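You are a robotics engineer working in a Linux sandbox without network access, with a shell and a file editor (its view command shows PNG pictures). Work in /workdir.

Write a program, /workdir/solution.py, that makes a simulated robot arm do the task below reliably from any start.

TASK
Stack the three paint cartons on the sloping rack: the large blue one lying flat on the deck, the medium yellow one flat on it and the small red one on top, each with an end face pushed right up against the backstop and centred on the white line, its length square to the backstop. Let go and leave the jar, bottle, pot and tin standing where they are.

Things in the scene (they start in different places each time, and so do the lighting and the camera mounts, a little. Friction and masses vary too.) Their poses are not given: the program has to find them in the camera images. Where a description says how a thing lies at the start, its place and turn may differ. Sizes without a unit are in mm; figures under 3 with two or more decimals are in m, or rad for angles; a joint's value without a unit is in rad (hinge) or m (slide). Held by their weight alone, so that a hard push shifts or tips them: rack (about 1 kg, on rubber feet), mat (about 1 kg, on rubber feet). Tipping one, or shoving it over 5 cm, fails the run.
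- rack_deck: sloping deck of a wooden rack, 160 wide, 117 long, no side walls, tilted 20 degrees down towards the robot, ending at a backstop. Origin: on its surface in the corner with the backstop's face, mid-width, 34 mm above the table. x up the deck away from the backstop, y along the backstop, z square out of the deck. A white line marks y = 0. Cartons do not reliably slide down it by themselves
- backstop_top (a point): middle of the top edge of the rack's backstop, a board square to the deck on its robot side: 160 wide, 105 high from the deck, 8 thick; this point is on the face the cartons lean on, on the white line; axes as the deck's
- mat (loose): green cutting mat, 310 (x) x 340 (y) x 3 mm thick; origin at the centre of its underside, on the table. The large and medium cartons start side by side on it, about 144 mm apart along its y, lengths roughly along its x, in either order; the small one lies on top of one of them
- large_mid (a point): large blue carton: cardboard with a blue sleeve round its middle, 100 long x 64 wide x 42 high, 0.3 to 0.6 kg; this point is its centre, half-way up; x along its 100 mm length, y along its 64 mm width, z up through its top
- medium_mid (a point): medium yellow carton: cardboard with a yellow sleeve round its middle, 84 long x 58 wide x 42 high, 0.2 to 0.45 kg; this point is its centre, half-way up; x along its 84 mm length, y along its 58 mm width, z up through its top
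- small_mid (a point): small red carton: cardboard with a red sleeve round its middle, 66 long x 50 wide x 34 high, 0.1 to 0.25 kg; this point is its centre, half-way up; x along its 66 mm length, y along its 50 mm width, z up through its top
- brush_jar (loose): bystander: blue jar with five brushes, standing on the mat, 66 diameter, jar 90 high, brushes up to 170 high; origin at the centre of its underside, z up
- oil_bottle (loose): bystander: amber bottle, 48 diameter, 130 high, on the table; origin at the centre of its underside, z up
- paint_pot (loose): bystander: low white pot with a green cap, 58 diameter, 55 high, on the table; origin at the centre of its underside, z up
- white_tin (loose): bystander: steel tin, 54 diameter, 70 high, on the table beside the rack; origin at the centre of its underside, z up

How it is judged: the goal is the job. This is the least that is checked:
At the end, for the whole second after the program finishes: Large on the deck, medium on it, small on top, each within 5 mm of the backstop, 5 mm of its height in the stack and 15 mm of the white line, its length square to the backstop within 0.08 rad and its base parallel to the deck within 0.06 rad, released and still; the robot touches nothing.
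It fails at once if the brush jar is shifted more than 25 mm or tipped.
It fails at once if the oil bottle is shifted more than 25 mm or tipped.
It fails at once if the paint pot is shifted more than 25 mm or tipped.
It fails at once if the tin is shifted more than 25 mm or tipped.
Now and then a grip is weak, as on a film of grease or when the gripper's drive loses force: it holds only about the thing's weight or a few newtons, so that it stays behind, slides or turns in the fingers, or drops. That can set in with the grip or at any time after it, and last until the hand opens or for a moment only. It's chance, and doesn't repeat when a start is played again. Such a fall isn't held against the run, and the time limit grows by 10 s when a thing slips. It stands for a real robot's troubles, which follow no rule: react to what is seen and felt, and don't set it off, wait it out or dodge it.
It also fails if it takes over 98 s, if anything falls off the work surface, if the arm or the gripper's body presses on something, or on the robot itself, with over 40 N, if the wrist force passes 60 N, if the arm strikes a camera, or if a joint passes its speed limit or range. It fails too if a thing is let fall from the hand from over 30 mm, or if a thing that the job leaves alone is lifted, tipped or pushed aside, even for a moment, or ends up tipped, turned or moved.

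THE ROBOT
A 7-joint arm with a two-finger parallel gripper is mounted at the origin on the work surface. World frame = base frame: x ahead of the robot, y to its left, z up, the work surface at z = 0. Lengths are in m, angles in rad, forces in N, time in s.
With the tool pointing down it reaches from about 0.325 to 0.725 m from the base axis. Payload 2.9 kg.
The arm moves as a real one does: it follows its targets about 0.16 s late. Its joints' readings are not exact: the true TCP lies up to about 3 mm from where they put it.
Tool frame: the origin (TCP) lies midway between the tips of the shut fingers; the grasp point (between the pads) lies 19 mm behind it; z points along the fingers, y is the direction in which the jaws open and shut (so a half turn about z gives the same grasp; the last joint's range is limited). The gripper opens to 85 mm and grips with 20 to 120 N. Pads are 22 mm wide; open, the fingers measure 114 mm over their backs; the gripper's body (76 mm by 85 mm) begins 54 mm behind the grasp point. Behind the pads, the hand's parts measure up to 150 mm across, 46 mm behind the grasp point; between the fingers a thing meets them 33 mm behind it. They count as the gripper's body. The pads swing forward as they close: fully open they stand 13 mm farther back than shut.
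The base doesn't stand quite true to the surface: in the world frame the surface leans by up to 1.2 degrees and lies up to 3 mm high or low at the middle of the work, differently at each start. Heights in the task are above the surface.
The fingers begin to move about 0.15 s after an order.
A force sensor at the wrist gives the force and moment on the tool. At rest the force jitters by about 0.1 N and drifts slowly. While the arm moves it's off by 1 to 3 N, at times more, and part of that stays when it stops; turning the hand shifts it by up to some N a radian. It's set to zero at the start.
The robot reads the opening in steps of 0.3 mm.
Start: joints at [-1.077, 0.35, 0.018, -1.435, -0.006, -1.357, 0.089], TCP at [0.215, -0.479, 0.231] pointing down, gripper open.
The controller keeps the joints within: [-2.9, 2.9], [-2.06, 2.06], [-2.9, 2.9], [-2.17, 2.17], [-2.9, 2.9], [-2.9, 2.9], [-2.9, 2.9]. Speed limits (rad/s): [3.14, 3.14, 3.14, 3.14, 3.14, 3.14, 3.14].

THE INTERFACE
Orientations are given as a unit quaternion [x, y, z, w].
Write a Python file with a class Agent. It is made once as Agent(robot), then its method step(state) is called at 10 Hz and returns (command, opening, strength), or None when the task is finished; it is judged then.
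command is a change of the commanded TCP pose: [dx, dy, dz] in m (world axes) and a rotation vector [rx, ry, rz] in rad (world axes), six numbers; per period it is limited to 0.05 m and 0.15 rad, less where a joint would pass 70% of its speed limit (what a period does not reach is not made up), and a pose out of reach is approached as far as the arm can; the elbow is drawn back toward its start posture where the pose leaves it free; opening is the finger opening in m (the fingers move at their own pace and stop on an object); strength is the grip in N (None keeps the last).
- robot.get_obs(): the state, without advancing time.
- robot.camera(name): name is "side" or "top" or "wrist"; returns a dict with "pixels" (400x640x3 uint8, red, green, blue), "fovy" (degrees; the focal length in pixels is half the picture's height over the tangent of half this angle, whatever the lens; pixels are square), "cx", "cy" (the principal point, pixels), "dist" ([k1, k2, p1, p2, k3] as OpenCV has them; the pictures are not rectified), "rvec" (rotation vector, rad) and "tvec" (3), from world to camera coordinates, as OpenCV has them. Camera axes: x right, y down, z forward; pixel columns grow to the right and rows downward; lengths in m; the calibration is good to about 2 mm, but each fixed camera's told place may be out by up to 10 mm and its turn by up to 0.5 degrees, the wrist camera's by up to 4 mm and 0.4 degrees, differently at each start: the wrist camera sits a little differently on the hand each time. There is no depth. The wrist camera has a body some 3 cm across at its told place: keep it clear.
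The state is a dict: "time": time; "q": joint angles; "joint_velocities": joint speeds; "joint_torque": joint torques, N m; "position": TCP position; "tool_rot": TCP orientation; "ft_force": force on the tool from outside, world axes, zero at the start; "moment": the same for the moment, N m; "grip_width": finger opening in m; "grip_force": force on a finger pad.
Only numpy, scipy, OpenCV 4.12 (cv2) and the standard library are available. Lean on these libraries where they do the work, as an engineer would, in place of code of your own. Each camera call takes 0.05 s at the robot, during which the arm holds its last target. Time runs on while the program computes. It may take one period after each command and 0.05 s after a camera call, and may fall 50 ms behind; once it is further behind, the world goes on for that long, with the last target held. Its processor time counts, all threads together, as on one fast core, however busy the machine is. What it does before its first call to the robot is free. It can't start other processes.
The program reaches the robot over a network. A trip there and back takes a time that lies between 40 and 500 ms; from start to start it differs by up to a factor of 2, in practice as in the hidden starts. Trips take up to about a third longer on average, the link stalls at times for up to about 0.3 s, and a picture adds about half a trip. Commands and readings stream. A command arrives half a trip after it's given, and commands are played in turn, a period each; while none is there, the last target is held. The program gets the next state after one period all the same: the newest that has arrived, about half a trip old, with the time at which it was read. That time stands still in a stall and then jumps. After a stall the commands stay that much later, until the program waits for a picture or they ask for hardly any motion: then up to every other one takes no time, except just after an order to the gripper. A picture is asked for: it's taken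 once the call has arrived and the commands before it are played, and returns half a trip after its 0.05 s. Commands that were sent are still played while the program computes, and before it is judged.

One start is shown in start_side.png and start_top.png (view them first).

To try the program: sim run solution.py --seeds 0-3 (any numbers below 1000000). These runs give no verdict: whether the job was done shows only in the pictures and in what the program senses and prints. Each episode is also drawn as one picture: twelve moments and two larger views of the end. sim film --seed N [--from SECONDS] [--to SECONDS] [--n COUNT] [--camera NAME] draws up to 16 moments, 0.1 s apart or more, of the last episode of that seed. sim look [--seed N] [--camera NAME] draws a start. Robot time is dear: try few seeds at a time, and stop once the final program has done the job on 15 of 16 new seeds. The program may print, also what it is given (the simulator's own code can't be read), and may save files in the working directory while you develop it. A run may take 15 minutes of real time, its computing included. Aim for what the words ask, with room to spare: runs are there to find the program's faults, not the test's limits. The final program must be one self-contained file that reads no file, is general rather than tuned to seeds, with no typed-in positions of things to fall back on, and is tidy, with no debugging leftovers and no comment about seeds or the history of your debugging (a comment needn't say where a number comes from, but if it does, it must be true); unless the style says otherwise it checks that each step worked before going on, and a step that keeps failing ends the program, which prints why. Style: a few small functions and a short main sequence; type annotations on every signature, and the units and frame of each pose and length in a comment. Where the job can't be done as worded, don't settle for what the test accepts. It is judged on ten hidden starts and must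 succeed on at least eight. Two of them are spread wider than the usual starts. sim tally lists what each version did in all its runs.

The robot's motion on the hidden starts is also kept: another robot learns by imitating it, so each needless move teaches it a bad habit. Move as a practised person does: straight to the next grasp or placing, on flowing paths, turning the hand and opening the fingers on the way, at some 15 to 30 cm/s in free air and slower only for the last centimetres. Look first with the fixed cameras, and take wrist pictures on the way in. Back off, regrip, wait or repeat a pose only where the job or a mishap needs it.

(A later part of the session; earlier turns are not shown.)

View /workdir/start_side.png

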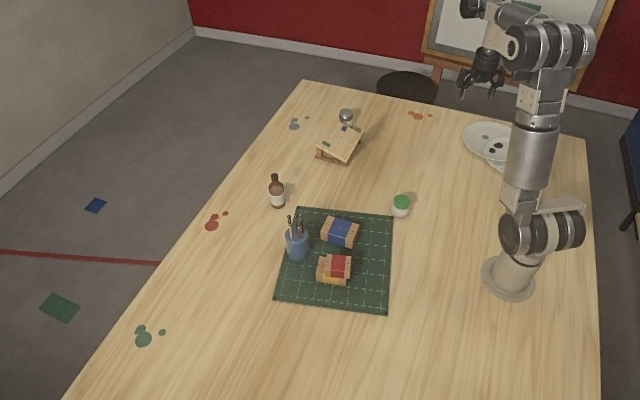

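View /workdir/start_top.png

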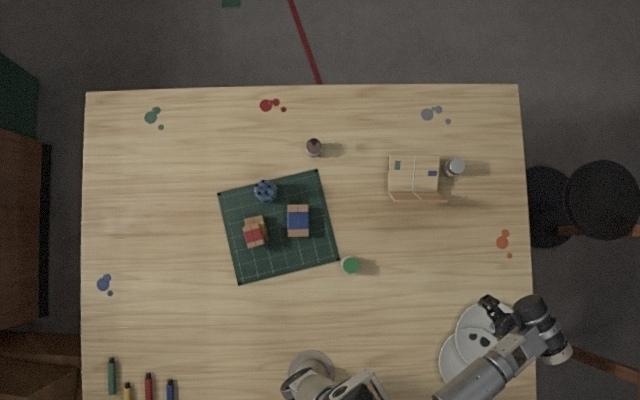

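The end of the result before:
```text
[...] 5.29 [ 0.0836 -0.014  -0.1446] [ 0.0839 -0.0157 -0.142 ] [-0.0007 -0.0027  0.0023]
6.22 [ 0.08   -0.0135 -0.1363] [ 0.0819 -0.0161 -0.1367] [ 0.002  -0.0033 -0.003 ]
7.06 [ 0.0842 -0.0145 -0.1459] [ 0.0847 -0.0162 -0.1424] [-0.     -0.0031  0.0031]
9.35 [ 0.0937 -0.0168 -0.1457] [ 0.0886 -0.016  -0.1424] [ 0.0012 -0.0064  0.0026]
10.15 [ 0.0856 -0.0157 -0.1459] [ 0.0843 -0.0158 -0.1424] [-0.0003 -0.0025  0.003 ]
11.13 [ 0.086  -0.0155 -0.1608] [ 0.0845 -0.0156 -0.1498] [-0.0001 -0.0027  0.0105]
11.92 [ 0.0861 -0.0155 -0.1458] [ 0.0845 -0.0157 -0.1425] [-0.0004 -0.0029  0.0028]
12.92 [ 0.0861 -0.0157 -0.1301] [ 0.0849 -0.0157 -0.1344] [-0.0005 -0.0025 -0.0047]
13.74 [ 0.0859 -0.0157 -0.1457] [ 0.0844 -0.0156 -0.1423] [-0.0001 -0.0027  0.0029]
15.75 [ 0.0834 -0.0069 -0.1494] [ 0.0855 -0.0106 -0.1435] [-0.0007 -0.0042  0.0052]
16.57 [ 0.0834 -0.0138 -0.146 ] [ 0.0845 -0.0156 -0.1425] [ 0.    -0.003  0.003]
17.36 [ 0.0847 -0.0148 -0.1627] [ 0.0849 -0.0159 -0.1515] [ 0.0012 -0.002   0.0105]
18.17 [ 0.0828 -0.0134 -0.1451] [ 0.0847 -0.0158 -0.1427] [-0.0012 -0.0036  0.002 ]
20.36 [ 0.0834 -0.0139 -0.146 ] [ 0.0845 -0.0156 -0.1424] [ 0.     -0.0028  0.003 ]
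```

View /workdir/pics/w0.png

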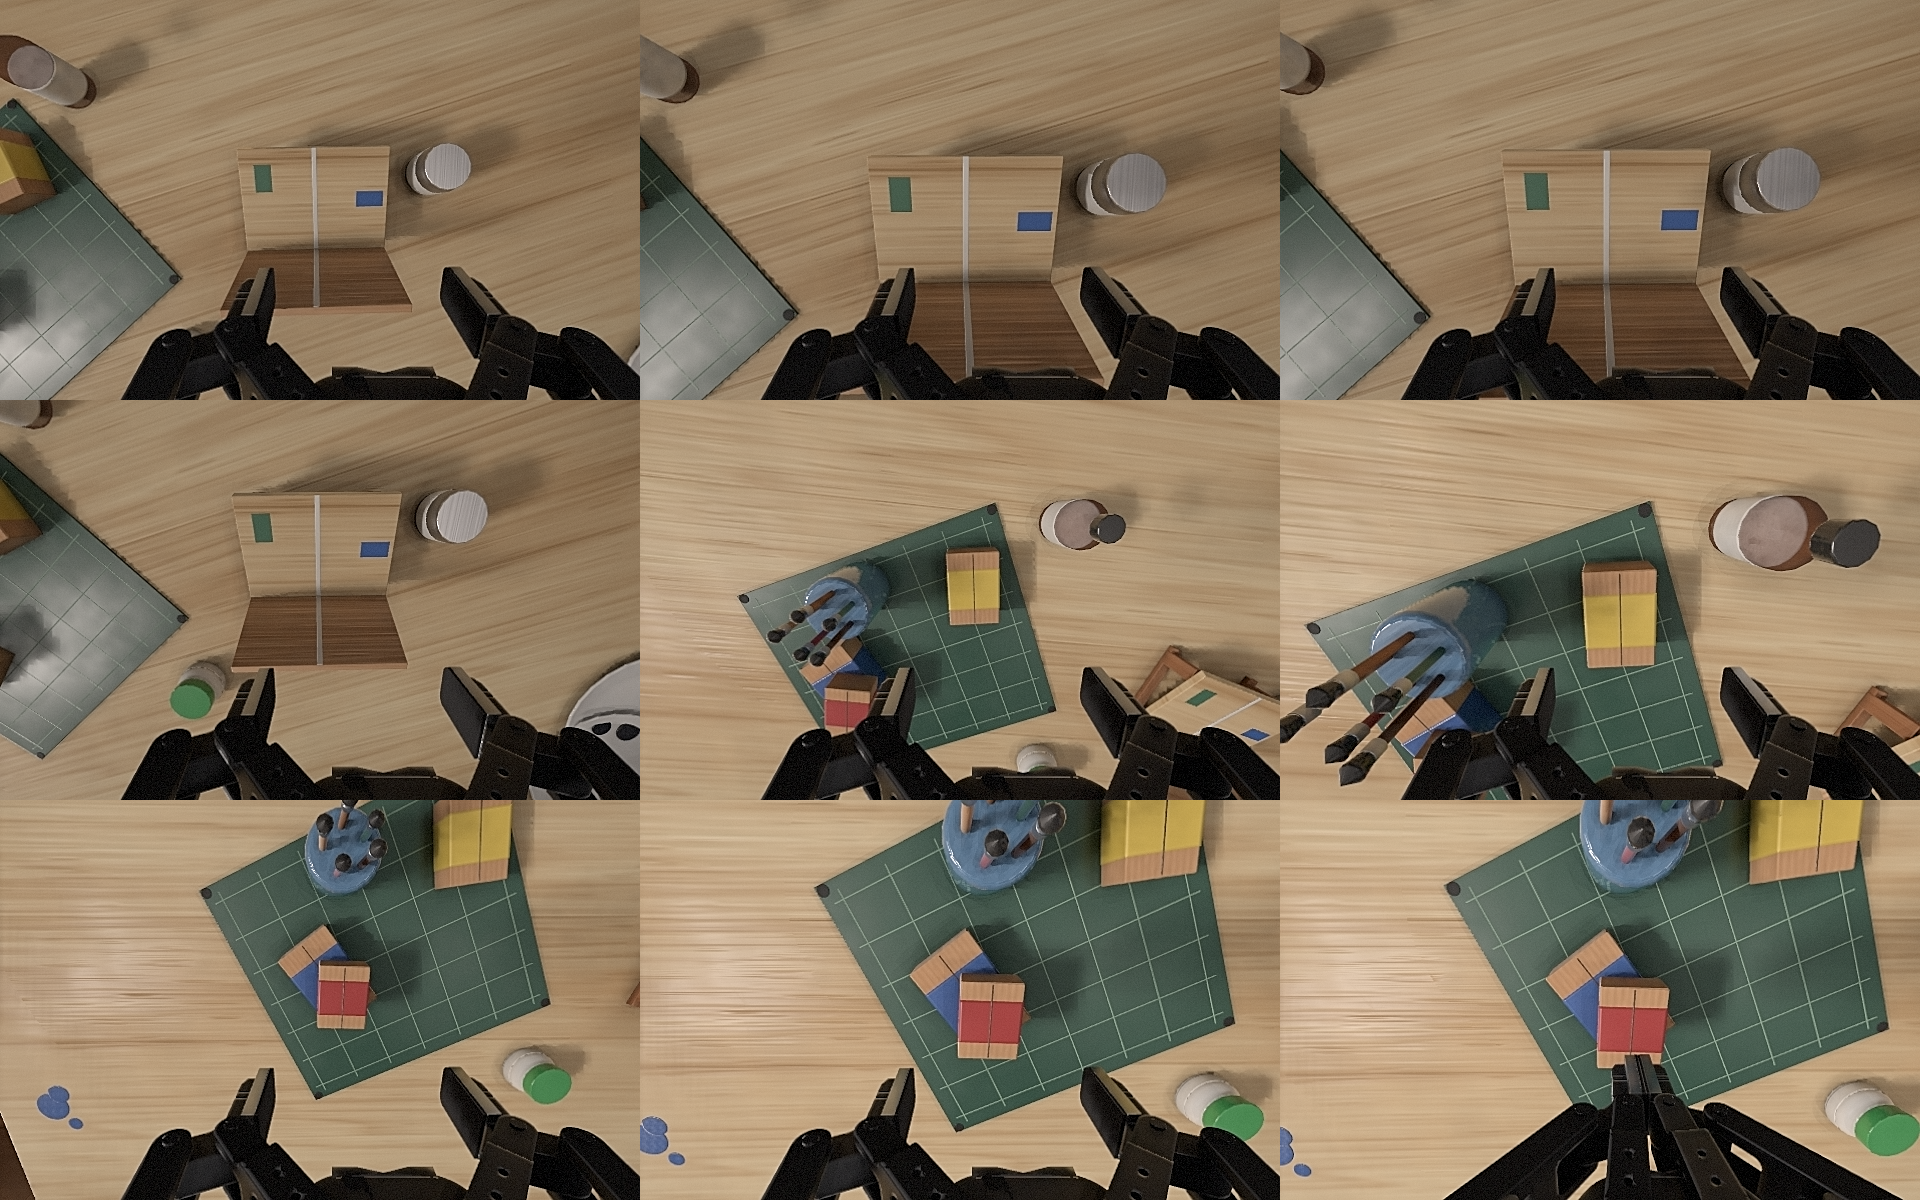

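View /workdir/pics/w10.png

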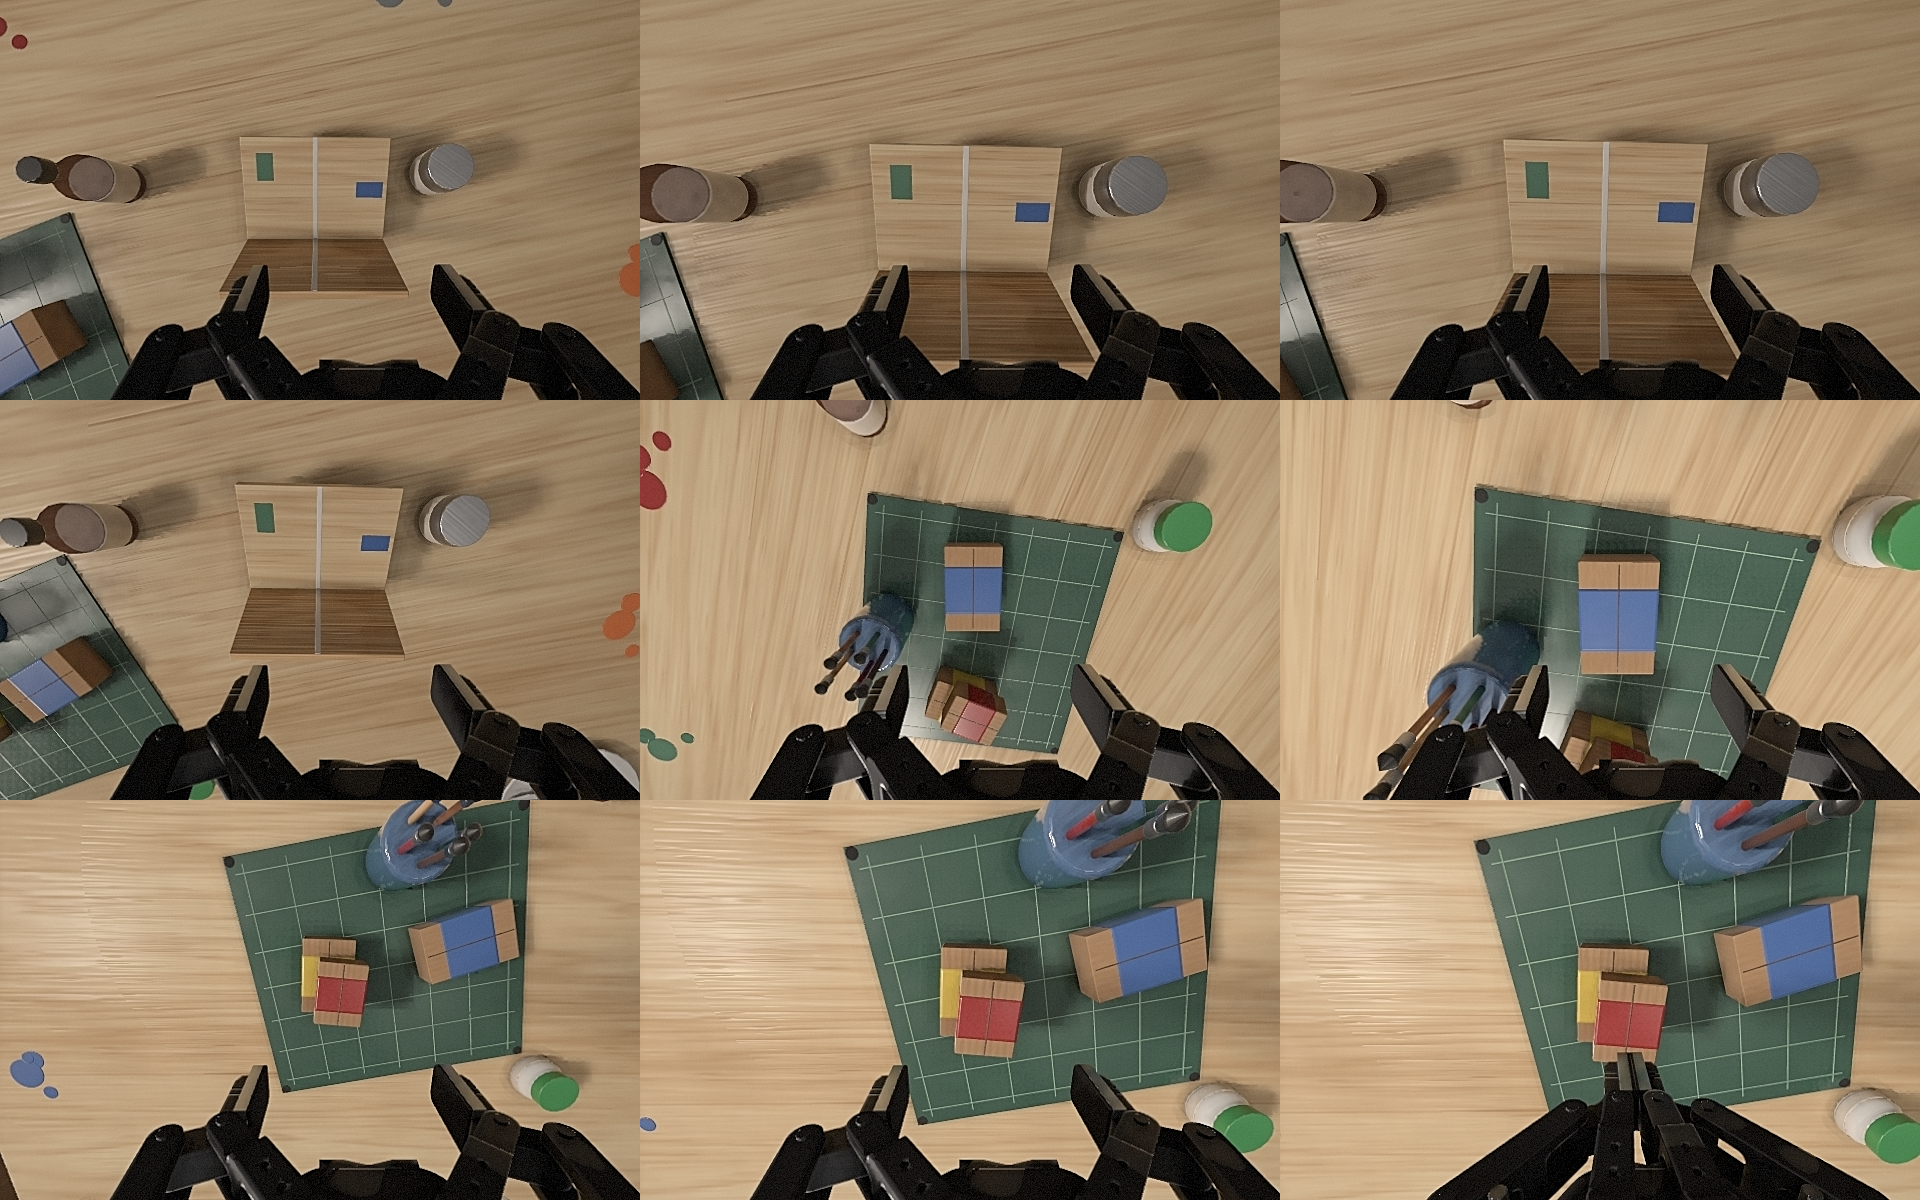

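```bash
cd /workdir; cat > v.py <<'E'
import pickle,cv2,numpy as np
from scipy.spatial.transform import Rotation as R
np.set_printoptions(precision=4,suppress=True,linewidth=200)
for k in (0,10):
    log,pics=pickle.load(open(f'data/w{k}.pkl','rb'))
    for i,(st,p,q) in enumerate(log):
        if i<4 or (np.allclose(log[i-3][1],log[i-1][1]) and i<175): print(round(st['time'],2),np.round((st['position']-log[i-1 if i else 0][1])*1e3,1),np.round((R.from_quat(st['tool_rot'])*R.from_quat(log[i-1 if i else 0][2]).inv()).as_rotvec()*1e3,1),st['q'])
E
python3 v.py; python3 -c "import matplotlib"
```

View /workdir/pics/film_13_0.png

```text
0.0 [-1.4 -1.7  0.1] [ 1.5  1.7 -5.1] [-1.073   0.3547  0.0223 -1.4348 -0.0062 -1.3584  0.0908]
0.23 [-1.4 -1.7  0.1] [ 1.3  1.6 -5.1] [-1.073   0.3547  0.0222 -1.4347 -0.0062 -1.3583  0.0908]
0.27 [-5.6 -6.7  0.5] [  5.8   6.7 -20.4] [-1.073   0.3547  0.0222 -1.4346 -0.0062 -1.3583  0.0908]
0.42 [-11.8 -15.8   2.1] [  6.9  11.3 -42.5] [-1.0728  0.3516  0.0222 -1.4362 -0.0062 -1.3527  0.0882]
2.49 [-3.9 -1.7  4.2] [-1.6 -8.2 -6.4] [-0.5282  0.0267  0.1751 -1.9249  0.0175 -0.8326 -0.0568]
2.59 [-4.4 -1.7  3.9] [-1.8 -7.9 -6.5] [-0.5208  0.0274  0.1672 -1.9249  0.0174 -0.8322 -0.0572]
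2.69 [-5.  -1.6  2.8] [-1.  -5.7 -6.6] [-0.5122  0.0296  0.1582 -1.9249  0.0174 -0.8321 -0.0576]
2.79 [-5.6 -1.4  1.7] [-0.3 -3.5 -6.4] [-0.5037  0.032   0.1493 -1.9249  0.0174 -0.8321 -0.0581]
2.89 [-6.  -1.3  0.9] [ 0.2 -2.  -6.4] [-0.4951  0.0341  0.1405 -1.9244  0.0174 -0.8321 -0.0584]
4.11 [-3.3 -2.1  4.1] [-1.  -7.7 -6.5] [-0.409   0.1789  0.0752 -1.9889 -0.0022 -0.6169 -0.0292]
4.21 [-3.5 -2.3  3.6] [-1.7 -7.1 -6.7] [-0.4046  0.1804  0.0702 -1.9889 -0.0022 -0.6157 -0.0294]
4.31 [-4.1 -2.4  3. ] [-2.9 -5.5 -5.3] [-0.3993  0.1816  0.0643 -1.989  -0.0022 -0.6154 -0.0315]
4.41 [-4.6 -2.4  2.5] [-3.2 -4.2 -4.7] [-0.3938  0.1828  0.0581 -1.9889 -0.0008 -0.6154 -0.0335]
4.5 [-5.1 -1.9  1.9] [-1.8 -3.5 -5.3] [-0.3888  0.1838  0.0526 -1.9889  0.0024 -0.6154 -0.0354]
5.73 [-3.1 -0.8  1.5] [ -1.6 -10.6  -6.5] [-0.3915  0.2642  0.0572 -1.5745 -0.0135 -1.2928 -0.0263]
5.83 [-3.4 -1.   2.2] [-1.6 -7.8 -6.2] [-0.3915  0.2652  0.0572 -1.5713 -0.0144 -1.2976 -0.0263]
5.93 [-3.4 -1.1  2.4] [-1.4 -6.8 -6.2] [-0.3915  0.2658  0.0571 -1.5698 -0.0147 -1.2995 -0.0263]
6.03 [-3.5 -1.4  2.6] [-1.6 -6.4 -6.8] [-0.391   0.2663  0.056  -1.5689 -0.0146 -1.3002 -0.0263]
6.12 [-3.8 -2.   2.7] [-2.3 -6.  -7.4] [-0.3893  0.2667  0.0527 -1.5682 -0.0147 -1.3006 -0.0271]
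8.84 [-4.1 -0.2  2.8] [ 1.  -7.  -4.9] [ 0.1393  0.6301  0.269  -1.0261 -0.1592 -1.4968  0.2742]
8.95 [-3.5 -1.9  3. ] [-1.8 -7.6 -6. ] [ 0.1409  0.631   0.2638 -1.0242 -0.1592 -1.4974  0.2724]
9.05 [-3.2 -3.1  3.1] [-4.5 -8.4 -6.3] [ 0.1432  0.6317  0.2586 -1.0227 -0.1592 -1.4977  0.2706]
9.15 [-3.4 -2.8  3. ] [-3.1 -7.6 -6.7] [ 0.1457  0.6324  0.2536 -1.0215 -0.1548 -1.4979  0.2689]
9.25 [-3.5 -2.5  3. ] [-2.1 -7.1 -6.5] [ 0.1485  0.633   0.2487 -1.0203 -0.151  -1.4979  0.2672]
10.57 [-3.6 -1.8  4.1] [-0.4 -6.7 -6.5] [ 0.1794  0.6982  0.1741 -1.1973 -0.1202 -1.2494  0.2573]
10.68 [-3.6 -1.8  3.5] [-0.4 -6.8 -6.5] [ 0.1808  0.6988  0.1715 -1.1978 -0.1187 -1.2479  0.2563]
10.78 [-3.8 -1.9  3.1] [-0.5 -6.6 -6.5] [ 0.1824  0.6993  0.1688 -1.1979 -0.1169 -1.2474  0.2552]
10.88 [-4.  -1.9  2.8] [-0.6 -6.  -6.4] [ 0.184   0.6998  0.1661 -1.1978 -0.1151 -1.2473  0.2541]
10.97 [-4.3 -1.9  2.5] [-0.8 -5.4 -6.3] [ 0.1856  0.7002  0.1633 -1.1978 -0.1133 -1.2472  0.2529]
12.29 [-4.  -1.7  0.7] [-0.6 -4.3 -6.7] [ 0.1902  0.6451  0.1714 -1.0041 -0.105  -1.496   0.2418]
12.39 [-3.9 -1.8  1.7] [-0.5 -5.  -6.5] [ 0.1901  0.6445  0.1714 -1.0026 -0.105  -1.4975  0.2414]
12.49 [-3.8 -1.9  2.2] [-0.4 -5.5 -6.1] [ 0.1901  0.6441  0.1714 -1.0017 -0.105  -1.498   0.2409]
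12.59 [-3.8 -1.5  2.5] [-0.2 -5.9 -5.2] [ 0.1906  0.6441  0.1714 -1.0012 -0.105  -1.4983  0.2405]
12.69 [-3.8 -1.3  2.6] [ 0.1 -6.1 -5.3] [ 0.1917  0.6441  0.1695 -1.0007 -0.1037 -1.4983  0.24  ]
14.53 [-3.3 -2.2  3.1] [-1.  -6.8 -7. ] [ 0.5245  0.4109  0.103  -1.367  -0.0469 -1.3609  0.6357]
14.63 [-3.5 -2.3  3. ] [-1.1 -6.6 -7.7] [ 0.5258  0.4109  0.1014 -1.3673 -0.0461 -1.3607  0.6359]
14.73 [-3.6 -2.2  3. ] [-1.  -6.5 -8.1] [ 0.5273  0.4109  0.0995 -1.3673 -0.0453 -1.3607  0.6359]
14.83 [-3.8 -2.2  3. ] [-1.  -6.5 -8.1] [ 0.5289  0.4109  0.0974 -1.3672 -0.0445 -1.3607  0.6354]
14.93 [-4.  -2.2  3. ] [-1.1 -6.4 -7.5] [ 0.5305  0.411   0.0954 -1.3673 -0.0436 -1.3607  0.6344]
16.05 [-3.6 -1.7  4.5] [-0.2 -7.5 -6.5] [ 0.551   0.471   0.065  -1.4918 -0.0368 -1.1739  0.6295]
16.14 [-3.6 -1.7  3.7] [-0.4 -7.3 -6.5] [ 0.5519  0.4719  0.0638 -1.4925 -0.0363 -1.1725  0.6292]
16.25 [-3.7 -1.8  3.3] [-0.6 -6.9 -6.5] [ 0.5529  0.4727  0.0622 -1.4926 -0.0356 -1.172   0.6285]
16.35 [-3.8 -1.8  3. ] [-0.9 -6.5 -6.5] [ 0.554   0.4732  0.0608 -1.4926 -0.0349 -1.1719  0.628 ]
16.4 [-3.9 -1.9  2.9] [-1.1 -6.3 -6.4] [ 0.5546  0.4735  0.06   -1.4926 -0.0345 -1.1719  0.6277]
16.72 [-4.2 -2.1  2.5] [-1.5 -5.5 -6.4] [ 0.5571  0.4743  0.0565 -1.4926 -0.0328 -1.1719  0.6264]
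16.82 [-4.2 -2.1  2.5] [-1.6 -5.4 -6.4] [ 0.5575  0.4744  0.0559 -1.4926 -0.0325 -1.1719  0.6261]
16.92 [-4.3 -2.2  2.4] [-1.7 -5.3 -6.4] [ 0.5581  0.4746  0.0549 -1.4926 -0.032  -1.1719  0.6258]
17.02 [-4.3 -2.2  2.3] [-1.9 -5.1 -6.4] [ 0.5589  0.4748  0.0538 -1.4926 -0.0315 -1.1719  0.6254]
17.12 [-4.5 -2.3  2.2] [-2.  -4.9 -6.4] [ 0.5597  0.475   0.0527 -1.4926 -0.031  -1.1719  0.625 ]
17.22 [-4.5 -2.3  2.1] [-2.1 -4.8 -6.4] [ 0.5605  0.4752  0.0515 -1.4926 -0.0304 -1.1719  0.6245]
17.32 [-4.6 -2.4  2. ] [-2.2 -4.5 -6.4] [ 0.5613  0.4754  0.0504 -1.4926 -0.0298 -1.1719  0.6241]
17.41 [-4.7 -2.4  2. ] [-2.3 -4.4 -6.4] [ 0.562   0.4755  0.0494 -1.4926 -0.0294 -1.1719  0.6237]
17.52 [-4.8 -2.5  1.9] [-2.5 -4.1 -6.4] [ 0.5628  0.4758  0.0483 -1.4924 -0.0288 -1.172   0.6233]
17.62 [-4.3 -2.2  2.4] [-1.7 -5.3 -6.5] [ 0.5635  0.4759  0.0473 -1.491  -0.0283 -1.172   0.6229]
17.72 [-4.1 -2.   2.6] [-1.4 -5.8 -6.5] [ 0.5642  0.476   0.0463 -1.4902 -0.0278 -1.172   0.6225]
17.82 [-3.9 -1.9  2.7] [-1.2 -6.1 -6.5] [ 0.5648  0.4762  0.0454 -1.4897 -0.0274 -1.172   0.6222]
17.92 [-3.9 -1.9  2.7] [-1.1 -6.1 -6.4] [ 0.5655  0.4764  0.0445 -1.4893 -0.0269 -1.172   0.6218]
18.02 [-3.8 -1.8  2.7] [-1.  -6.3 -6.4] [ 0.5661  0.4766  0.0436 -1.489  -0.0265 -1.172   0.6215]
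18.12 [-3.8 -1.8  2.8] [-0.9 -6.3 -6.4] [ 0.5667  0.4767  0.0428 -1.4888 -0.0261 -1.172   0.6212]
18.22 [-3.8 -1.8  2.8] [-0.9 -6.4 -6.4] [ 0.5672  0.4769  0.042  -1.4885 -0.0257 -1.172   0.6209]
18.31 [-3.8 -1.8  2.8] [-0.9 -6.4 -6.4] [ 0.5677  0.4769  0.0414 -1.4883 -0.0254 -1.172   0.6207]
18.42 [-3.8 -1.8  2.8] [-0.9 -6.4 -6.4] [ 0.5682  0.4771  0.0405 -1.4882 -0.025  -1.172   0.6203]
18.52 [-3.8 -1.8  2.8] [-0.9 -6.4 -6.4] [ 0.5687  0.4772  0.0399 -1.488  -0.0246 -1.172   0.6201]
18.62 [-3.7 -1.8  2.8] [-0.9 -6.4 -6.5] [ 0.5692  0.4774  0.0391 -1.4879 -0.0243 -1.172   0.6198]
18.88 [-3.7 -1.8  2.8] [-0.9 -6.5 -6.4] [ 0.5702  0.4776  0.0378 -1.4876 -0.0237 -1.172   0.6193]
18.98 [-3.7 -1.8  2.8] [-0.9 -6.5 -6.5] [ 0.5704  0.4776  0.0375 -1.4875 -0.0235 -1.172   0.6192]
19.08 [-3.7 -1.8  2.8] [-0.8 -6.5 -6.4] [ 0.5707  0.4777  0.0371 -1.4874 -0.0233 -1.172   0.619 ]
19.18 [-3.7 -1.8  2.8] [-0.8 -6.5 -6.5] [ 0.571   0.4778  0.0366 -1.4872 -0.023  -1.172   0.6188]
19.28 [-3.7 -1.8  2.8] [-0.8 -6.6 -6.4] [ 0.5714  0.4779  0.036  -1.4872 -0.0228 -1.172   0.6186]
19.38 [-3.7 -1.7  2.8] [-0.8 -6.5 -6.4] [ 0.5718  0.478   0.0355 -1.487  -0.0225 -1.172   0.6184]
19.48 [-3.7 -1.8  2.8] [-0.8 -6.5 -6.4] [ 0.5721  0.4781  0.035  -1.4869 -0.0223 -1.172   0.6182]
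19.58 [-3.7 -1.8  2.8] [-0.8 -6.6 -6.5] [ 0.5724  0.4782  0.0345 -1.4868 -0.022  -1.172   0.6181]
19.68 [-3.7 -1.8  2.8] [-0.8 -6.5 -6.5] [ 0.5728  0.4783  0.034  -1.4867 -0.0218 -1.172   0.6179]
19.78 [-3.7 -1.8  2.8] [-0.9 -6.5 -6.5] [ 0.5731  0.4784  0.0335 -1.4867 -0.0216 -1.172   0.6177]
19.88 [-3.7 -1.8  2.8] [-0.8 -6.6 -6.4] [ 0.5735  0.4784  0.0331 -1.4865 -0.0213 -1.172   0.6175]
19.98 [-3.7 -1.8  2.8] [-0.8 -6.6 -6.4] [ 0.5737  0.4785  0.0327 -1.4864 -0.0211 -1.172   0.6173]
20.08 [-3.7 -1.8  2.8] [-0.8 -6.6 -6.5] [ 0.574   0.4786  0.0323 -1.4863 -0.0209 -1.172   0.6172]
20.18 [-3.7 -1.8  2.8] [-0.8 -6.7 -6.4] [ 0.5743  0.4786  0.0319 -1.4862 -0.0208 -1.172   0.617 ]
20.28 [-3.9 -1.9  2.8] [-1.1 -6.1 -6.4] [ 0.5746  0.4787  0.0315 -1.4862 -0.0205 -1.1726  0.6169]
0.0 [-1.7 -1.1  0.1] [ 1.2  1.5 -4.8] [-1.0813  0.3499  0.0222 -1.4413 -0.0011 -1.3574  0.0902]
0.23 [-1.7 -1.1  0.2] [ 1.1  1.4 -4.8] [-1.0812  0.3497  0.0222 -1.4413 -0.0011 -1.3573  0.0902]
0.34 [-6.7 -4.2  0.6] [  4.4   5.6 -18.9] [-1.0812  0.3494  0.0222 -1.4413 -0.0012 -1.3573  0.0902]
0.44 [-14.   -9.2   2. ] [  8.3  11.7 -39.3] [-1.0794  0.3477  0.0221 -1.4413 -0.0012 -1.3568  0.0889]
2.79 [-0.4 -3.2  3. ] [-9.4 -4.8  1. ] [-0.5959  0.2917  0.221  -1.6057 -0.0034 -0.8992 -0.196 ]
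2.89 [-0.5 -3.7  3.1] [-10.6  -4.6   1.3] [-0.5918  0.2924  0.2156 -1.6045 -0.0025 -0.8991 -0.1978]
2.99 [-0.3 -3.4  3. ] [-9.6 -5.2  0.8] [-0.5865  0.2934  0.2089 -1.603   0.0013 -0.8991 -0.1999]
3.08 [-0.1 -3.3  3.1] [-9.1 -5.7  0.6] [-0.5812  0.2943  0.2023 -1.6015  0.0045 -0.8992 -0.2019]
3.19 [-0.  -3.1  3. ] [-8.6 -6.1  0.5] [-0.5749  0.2954  0.1945 -1.5999  0.0081 -0.8992 -0.2044]
4.48 [ 0.2 -2.8  4. ] [-7.1 -7.1 -0.4] [-0.5059  0.4169  0.1318 -1.6498  0.0142 -0.7252 -0.2042]
4.58 [ 0.  -3.1  3.6] [-8.1 -6.4 -0.5] [-0.5037  0.4177  0.129  -1.6498  0.0142 -0.7245 -0.2046]
4.67 [-0.5 -3.4  3.1] [-9.8 -4.9  0.9] [-0.5008  0.4185  0.1251 -1.6497  0.0142 -0.7244 -0.2068]
4.78 [-0.9 -3.3  2.6] [-9.9 -3.9  1.4] [-0.4975  0.4193  0.1208 -1.6497  0.0165 -0.7244 -0.2092]
4.8 [-0.9 -3.2  2.5] [-9.7 -3.9  1.3] [-0.497   0.4195  0.1201 -1.6498  0.0172 -0.7244 -0.2095]
6.42 [ 0.1 -3.1  1.9] [ -6.  -10.5   0.3] [-0.4672  0.5272  0.136  -1.1929 -0.0712 -1.4139 -0.1394]
6.53 [-0.1 -2.9  2.5] [-6.1 -7.7  1.2] [-0.4663  0.5283  0.1362 -1.1898 -0.0725 -1.4186 -0.1393]
6.62 [ 0.2 -2.4  2.8] [-6.  -7.1  2.1] [-0.4653  0.5288  0.1362 -1.1884 -0.0726 -1.4201 -0.1393]
6.72 [ 0.5 -1.9  2.8] [-5.9 -6.8  3.2] [-0.4641  0.5291  0.1362 -1.1877 -0.0727 -1.4208 -0.1393]
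6.83 [ 0.7 -1.7  2.9] [-6.3 -6.6  4.2] [-0.4629  0.5294  0.1351 -1.1871 -0.0726 -1.421  -0.1399]
9.56 [ 0.6 -3.3  2.8] [-9.4  3.2  1.4] [ 0.2804  0.2935  0.0327 -1.5341 -0.018  -1.32    1.5649]
9.66 [ 0.5 -2.9  3.1] [-8.9  2.7  1.4] [ 0.281   0.2929  0.0327 -1.5341 -0.0176 -1.32    1.5653]
9.76 [ 0.1 -2.5  3. ] [-8.6  3.2  2.2] [ 0.2819  0.2927  0.0327 -1.5348 -0.0171 -1.32    1.5653]
9.86 [-0.1 -1.9  2.9] [-8.3  3.5  3.1] [ 0.2829  0.2926  0.0327 -1.535  -0.0168 -1.32    1.5653]
9.95 [-0.2 -1.7  2.9] [-8.1  3.6  3.5] [ 0.2841  0.2926  0.0316 -1.535  -0.0162 -1.32    1.565 ]
11.34 [ 0.1 -2.8  4.4] [-8.4  2.   2.3] [ 0.3044  0.3938  0.0032 -1.6997 -0.0099 -1.0525  1.56  ]
11.43 [ 0.1 -2.8  3.7] [-8.5  2.3  2.4] [ 0.305   0.395   0.0024 -1.7001 -0.0096 -1.0514  1.5596]
11.53 [ 0.  -2.8  3.4] [-8.6  2.7  2.3] [ 0.3058  0.3957  0.0013 -1.7001 -0.0091 -1.0509  1.5593]
11.64 [-0.1 -2.9  3.1] [-8.8  3.   2.3] [ 0.3067  0.3962  0.0001 -1.7002 -0.0086 -1.0508  1.5589]
11.74 [-0.2 -2.9  3. ] [-8.8  3.3  2.3] [ 0.3075  0.3966 -0.001  -1.7001 -0.0081 -1.0507  1.5584]
13.12 [-0.6 -2.3  1.2] [-7.9  5.3  2.2] [ 0.3064  0.2991  0.0009 -1.5321 -0.0064 -1.3179  1.5568]
13.22 [-0.5 -2.4  2. ] [-7.6  4.8  2. ] [ 0.3059  0.2984  0.0013 -1.5308 -0.0064 -1.3193  1.5568]
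13.32 [-0.4 -2.5  2.4] [-7.5  4.5  1.8] [ 0.3056  0.2981  0.0014 -1.5303 -0.0064 -1.3198  1.5567]
13.41 [-0.3 -2.4  2.6] [-7.4  4.2  1.9] [ 0.3056  0.2979  0.0014 -1.5299 -0.0064 -1.32    1.5567]
13.52 [-0.3 -2.4  2.8] [-7.3  4.   1.9] [ 0.3057  0.2977  0.0014 -1.5297 -0.0064 -1.3202  1.5567]
15.93 [-0.9 -2.6  3.8] [-6.4 -7.4  5.9] [ 0.4797  0.2798  0.1934 -1.5485 -0.0648 -1.3168  0.6761]
16.05 [-0.3 -3.3  3.4] [-8.  -7.7  5.2] [ 0.4838  0.2816  0.1872 -1.5472 -0.0649 -1.3168  0.6749]
16.14 [ 0.3 -3.7  3.3] [-8.8 -8.9  4.8] [ 0.4882  0.2828  0.1813 -1.546  -0.0648 -1.316   0.674 ]
16.24 [ 0.4 -3.6  3.2] [-8.6 -9.   4.2] [ 0.4933  0.284   0.1747 -1.5446 -0.063  -1.3157  0.6727]
16.35 [ 0.2 -3.3  3.1] [-7.6 -8.2  3.5] [ 0.4987  0.285   0.1678 -1.5433 -0.0599 -1.3156  0.6714]
17.57 [ 0.5 -2.4  4.3] [-4.9 -8.4  2.2] [ 0.5471  0.3576  0.1064 -1.6612 -0.0513 -1.1213  0.6667]
17.67 [ 0.3 -2.6  3.7] [-5.1 -8.3  2.2] [ 0.5495  0.3584  0.1032 -1.6619 -0.0502 -1.12    0.6658]
17.77 [ 0.1 -2.7  3.3] [-5.5 -7.8  2.3] [ 0.5526  0.3592  0.0993 -1.6619 -0.0488 -1.1196  0.6645]
17.87 [-0.2 -2.9  3. ] [-6.  -7.2  2.4] [ 0.5559  0.36    0.0951 -1.6619 -0.0473 -1.1195  0.6631]
17.96 [-0.5 -3.1  2.6] [-6.5 -6.5  2.4] [ 0.5589  0.3607  0.0912 -1.6618 -0.0458 -1.1195  0.6618]
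18.25 [-1.3 -3.7  1.9] [-7.7 -4.9  2.4] [ 0.5663  0.3623  0.0817 -1.6619 -0.0422 -1.1195  0.6588]
18.36 [-1.4 -3.8  1.8] [-7.8 -4.7  2.5] [ 0.5674  0.3625  0.0803 -1.6619 -0.0417 -1.1195  0.6582]
18.47 [-1.1 -3.6  2.1] [-7.5 -5.1  2.4] [ 0.5694  0.363   0.0777 -1.6604 -0.0407 -1.1199  0.6574]
18.57 [-0.7 -3.3  2.5] [-6.8 -6.   2.4] [ 0.5717  0.3634  0.0746 -1.6587 -0.0395 -1.1199  0.6564]
18.66 [-0.5 -3.1  2.7] [-6.5 -6.5  2.3] [ 0.574   0.3639  0.0717 -1.6575 -0.0384 -1.12    0.6554]
18.77 [-0.3 -3.   2.8] [-6.2 -6.8  2.3] [ 0.5768  0.3645  0.0681 -1.6564 -0.0371 -1.1199  0.6543]
18.87 [-0.2 -2.9  2.9] [-6.1 -7.   2.3] [ 0.5794  0.3651  0.0648 -1.6555 -0.0358 -1.1199  0.6531]
18.96 [-0.2 -2.9  2.9] [-6.1 -7.1  2.4] [ 0.5816  0.3656  0.0619 -1.6548 -0.0347 -1.12    0.6522]
19.07 [-0.1 -2.9  3. ] [-5.9 -7.2  2.3] [ 0.5842  0.3662  0.0585 -1.654  -0.0333 -1.12    0.6511]
19.17 [-0.1 -2.9  3. ] [-5.9 -7.3  2.4] [ 0.5865  0.3667  0.0556 -1.6534 -0.0322 -1.12    0.6501]
19.27 [-0.1 -2.8  3. ] [-5.8 -7.3  2.3] [ 0.5887  0.3672  0.0528 -1.6527 -0.0311 -1.1199  0.6491]
19.35 [-0.1 -2.8  3. ] [-5.8 -7.4  2.3] [ 0.5904  0.3675  0.0505 -1.6522 -0.0302 -1.1199  0.6484]
19.45 [-0.1 -2.8  2.9] [-5.8 -7.4  2.4] [ 0.5925  0.368   0.0478 -1.6517 -0.0292 -1.1199  0.6474]
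19.56 [-0.1 -2.8  3. ] [-5.8 -7.4  2.3] [ 0.5947  0.3685  0.045  -1.6511 -0.0281 -1.12    0.6466]
19.67 [-0.  -2.8  3. ] [-5.7 -7.5  2.3] [ 0.5967  0.369   0.0424 -1.6505 -0.027  -1.1199  0.6457]
19.76 [-0.  -2.8  3. ] [-5.7 -7.5  2.3] [ 0.5983  0.3693  0.0402 -1.65   -0.0262 -1.1199  0.6449]
19.87 [ 0.  -2.8  3. ] [-5.7 -7.6  2.3] [ 0.6002  0.3698  0.0377 -1.6495 -0.0252 -1.12    0.6441]
19.97 [-0.  -2.8  3. ] [-5.7 -7.6  2.3] [ 0.602   0.3702  0.0355 -1.6491 -0.0244 -1.12    0.6434]
20.07 [-0.  -2.8  3. ] [-5.7 -7.6  2.4] [ 0.6036  0.3705  0.0334 -1.6486 -0.0235 -1.1199  0.6426]
20.16 [-0.  -2.8  3. ] [-5.6 -7.6  2.3] [ 0.605   0.3708  0.0316 -1.6483 -0.0228 -1.12    0.642 ]
20.46 [ 0.1 -2.8  3. ] [-5.6 -7.8  2.3] [ 0.6085  0.3716  0.0271 -1.6473 -0.021  -1.1199  0.6405]
20.56 [ 0.  -2.7  3. ] [-5.6 -7.7  2.3] [ 0.609   0.3718  0.0264 -1.6472 -0.0207 -1.12    0.6403]
20.66 [ 0.  -2.7  3. ] [-5.5 -7.7  2.3] [ 0.6098  0.372   0.0253 -1.6469 -0.0202 -1.1199  0.6399]
20.76 [ 0.  -2.7  3. ] [-5.5 -7.7  2.3] [ 0.611   0.3722  0.0239 -1.6466 -0.0196 -1.12    0.6394]
20.86 [ 0.1 -2.7  3. ] [-5.5 -7.8  2.3] [ 0.6122  0.3725  0.0223 -1.6463 -0.0191 -1.1199  0.6389]
20.96 [ 0.1 -2.8  3. ] [-5.6 -7.8  2.3] [ 0.6133  0.3728  0.0206 -1.646  -0.0184 -1.1199  0.6383]
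21.06 [ 0.1 -2.7  3. ] [-5.5 -7.8  2.3] [ 0.6146  0.3731  0.0191 -1.6456 -0.0178 -1.12    0.6378]
21.15 [ 0.  -2.7  3. ] [-5.5 -7.8  2.4] [ 0.6157  0.3733  0.0177 -1.6454 -0.0172 -1.12    0.6373]
21.26 [ 0.1 -2.7  3. ] [-5.5 -7.9  2.4] [ 0.6169  0.3736  0.0162 -1.645  -0.0166 -1.12    0.6368]
Traceback (most recent call last):
  File "<string>", line 1, in <module>
    import matplotlib
ModuleNotFoundError: No module named 'matplotlib'
```

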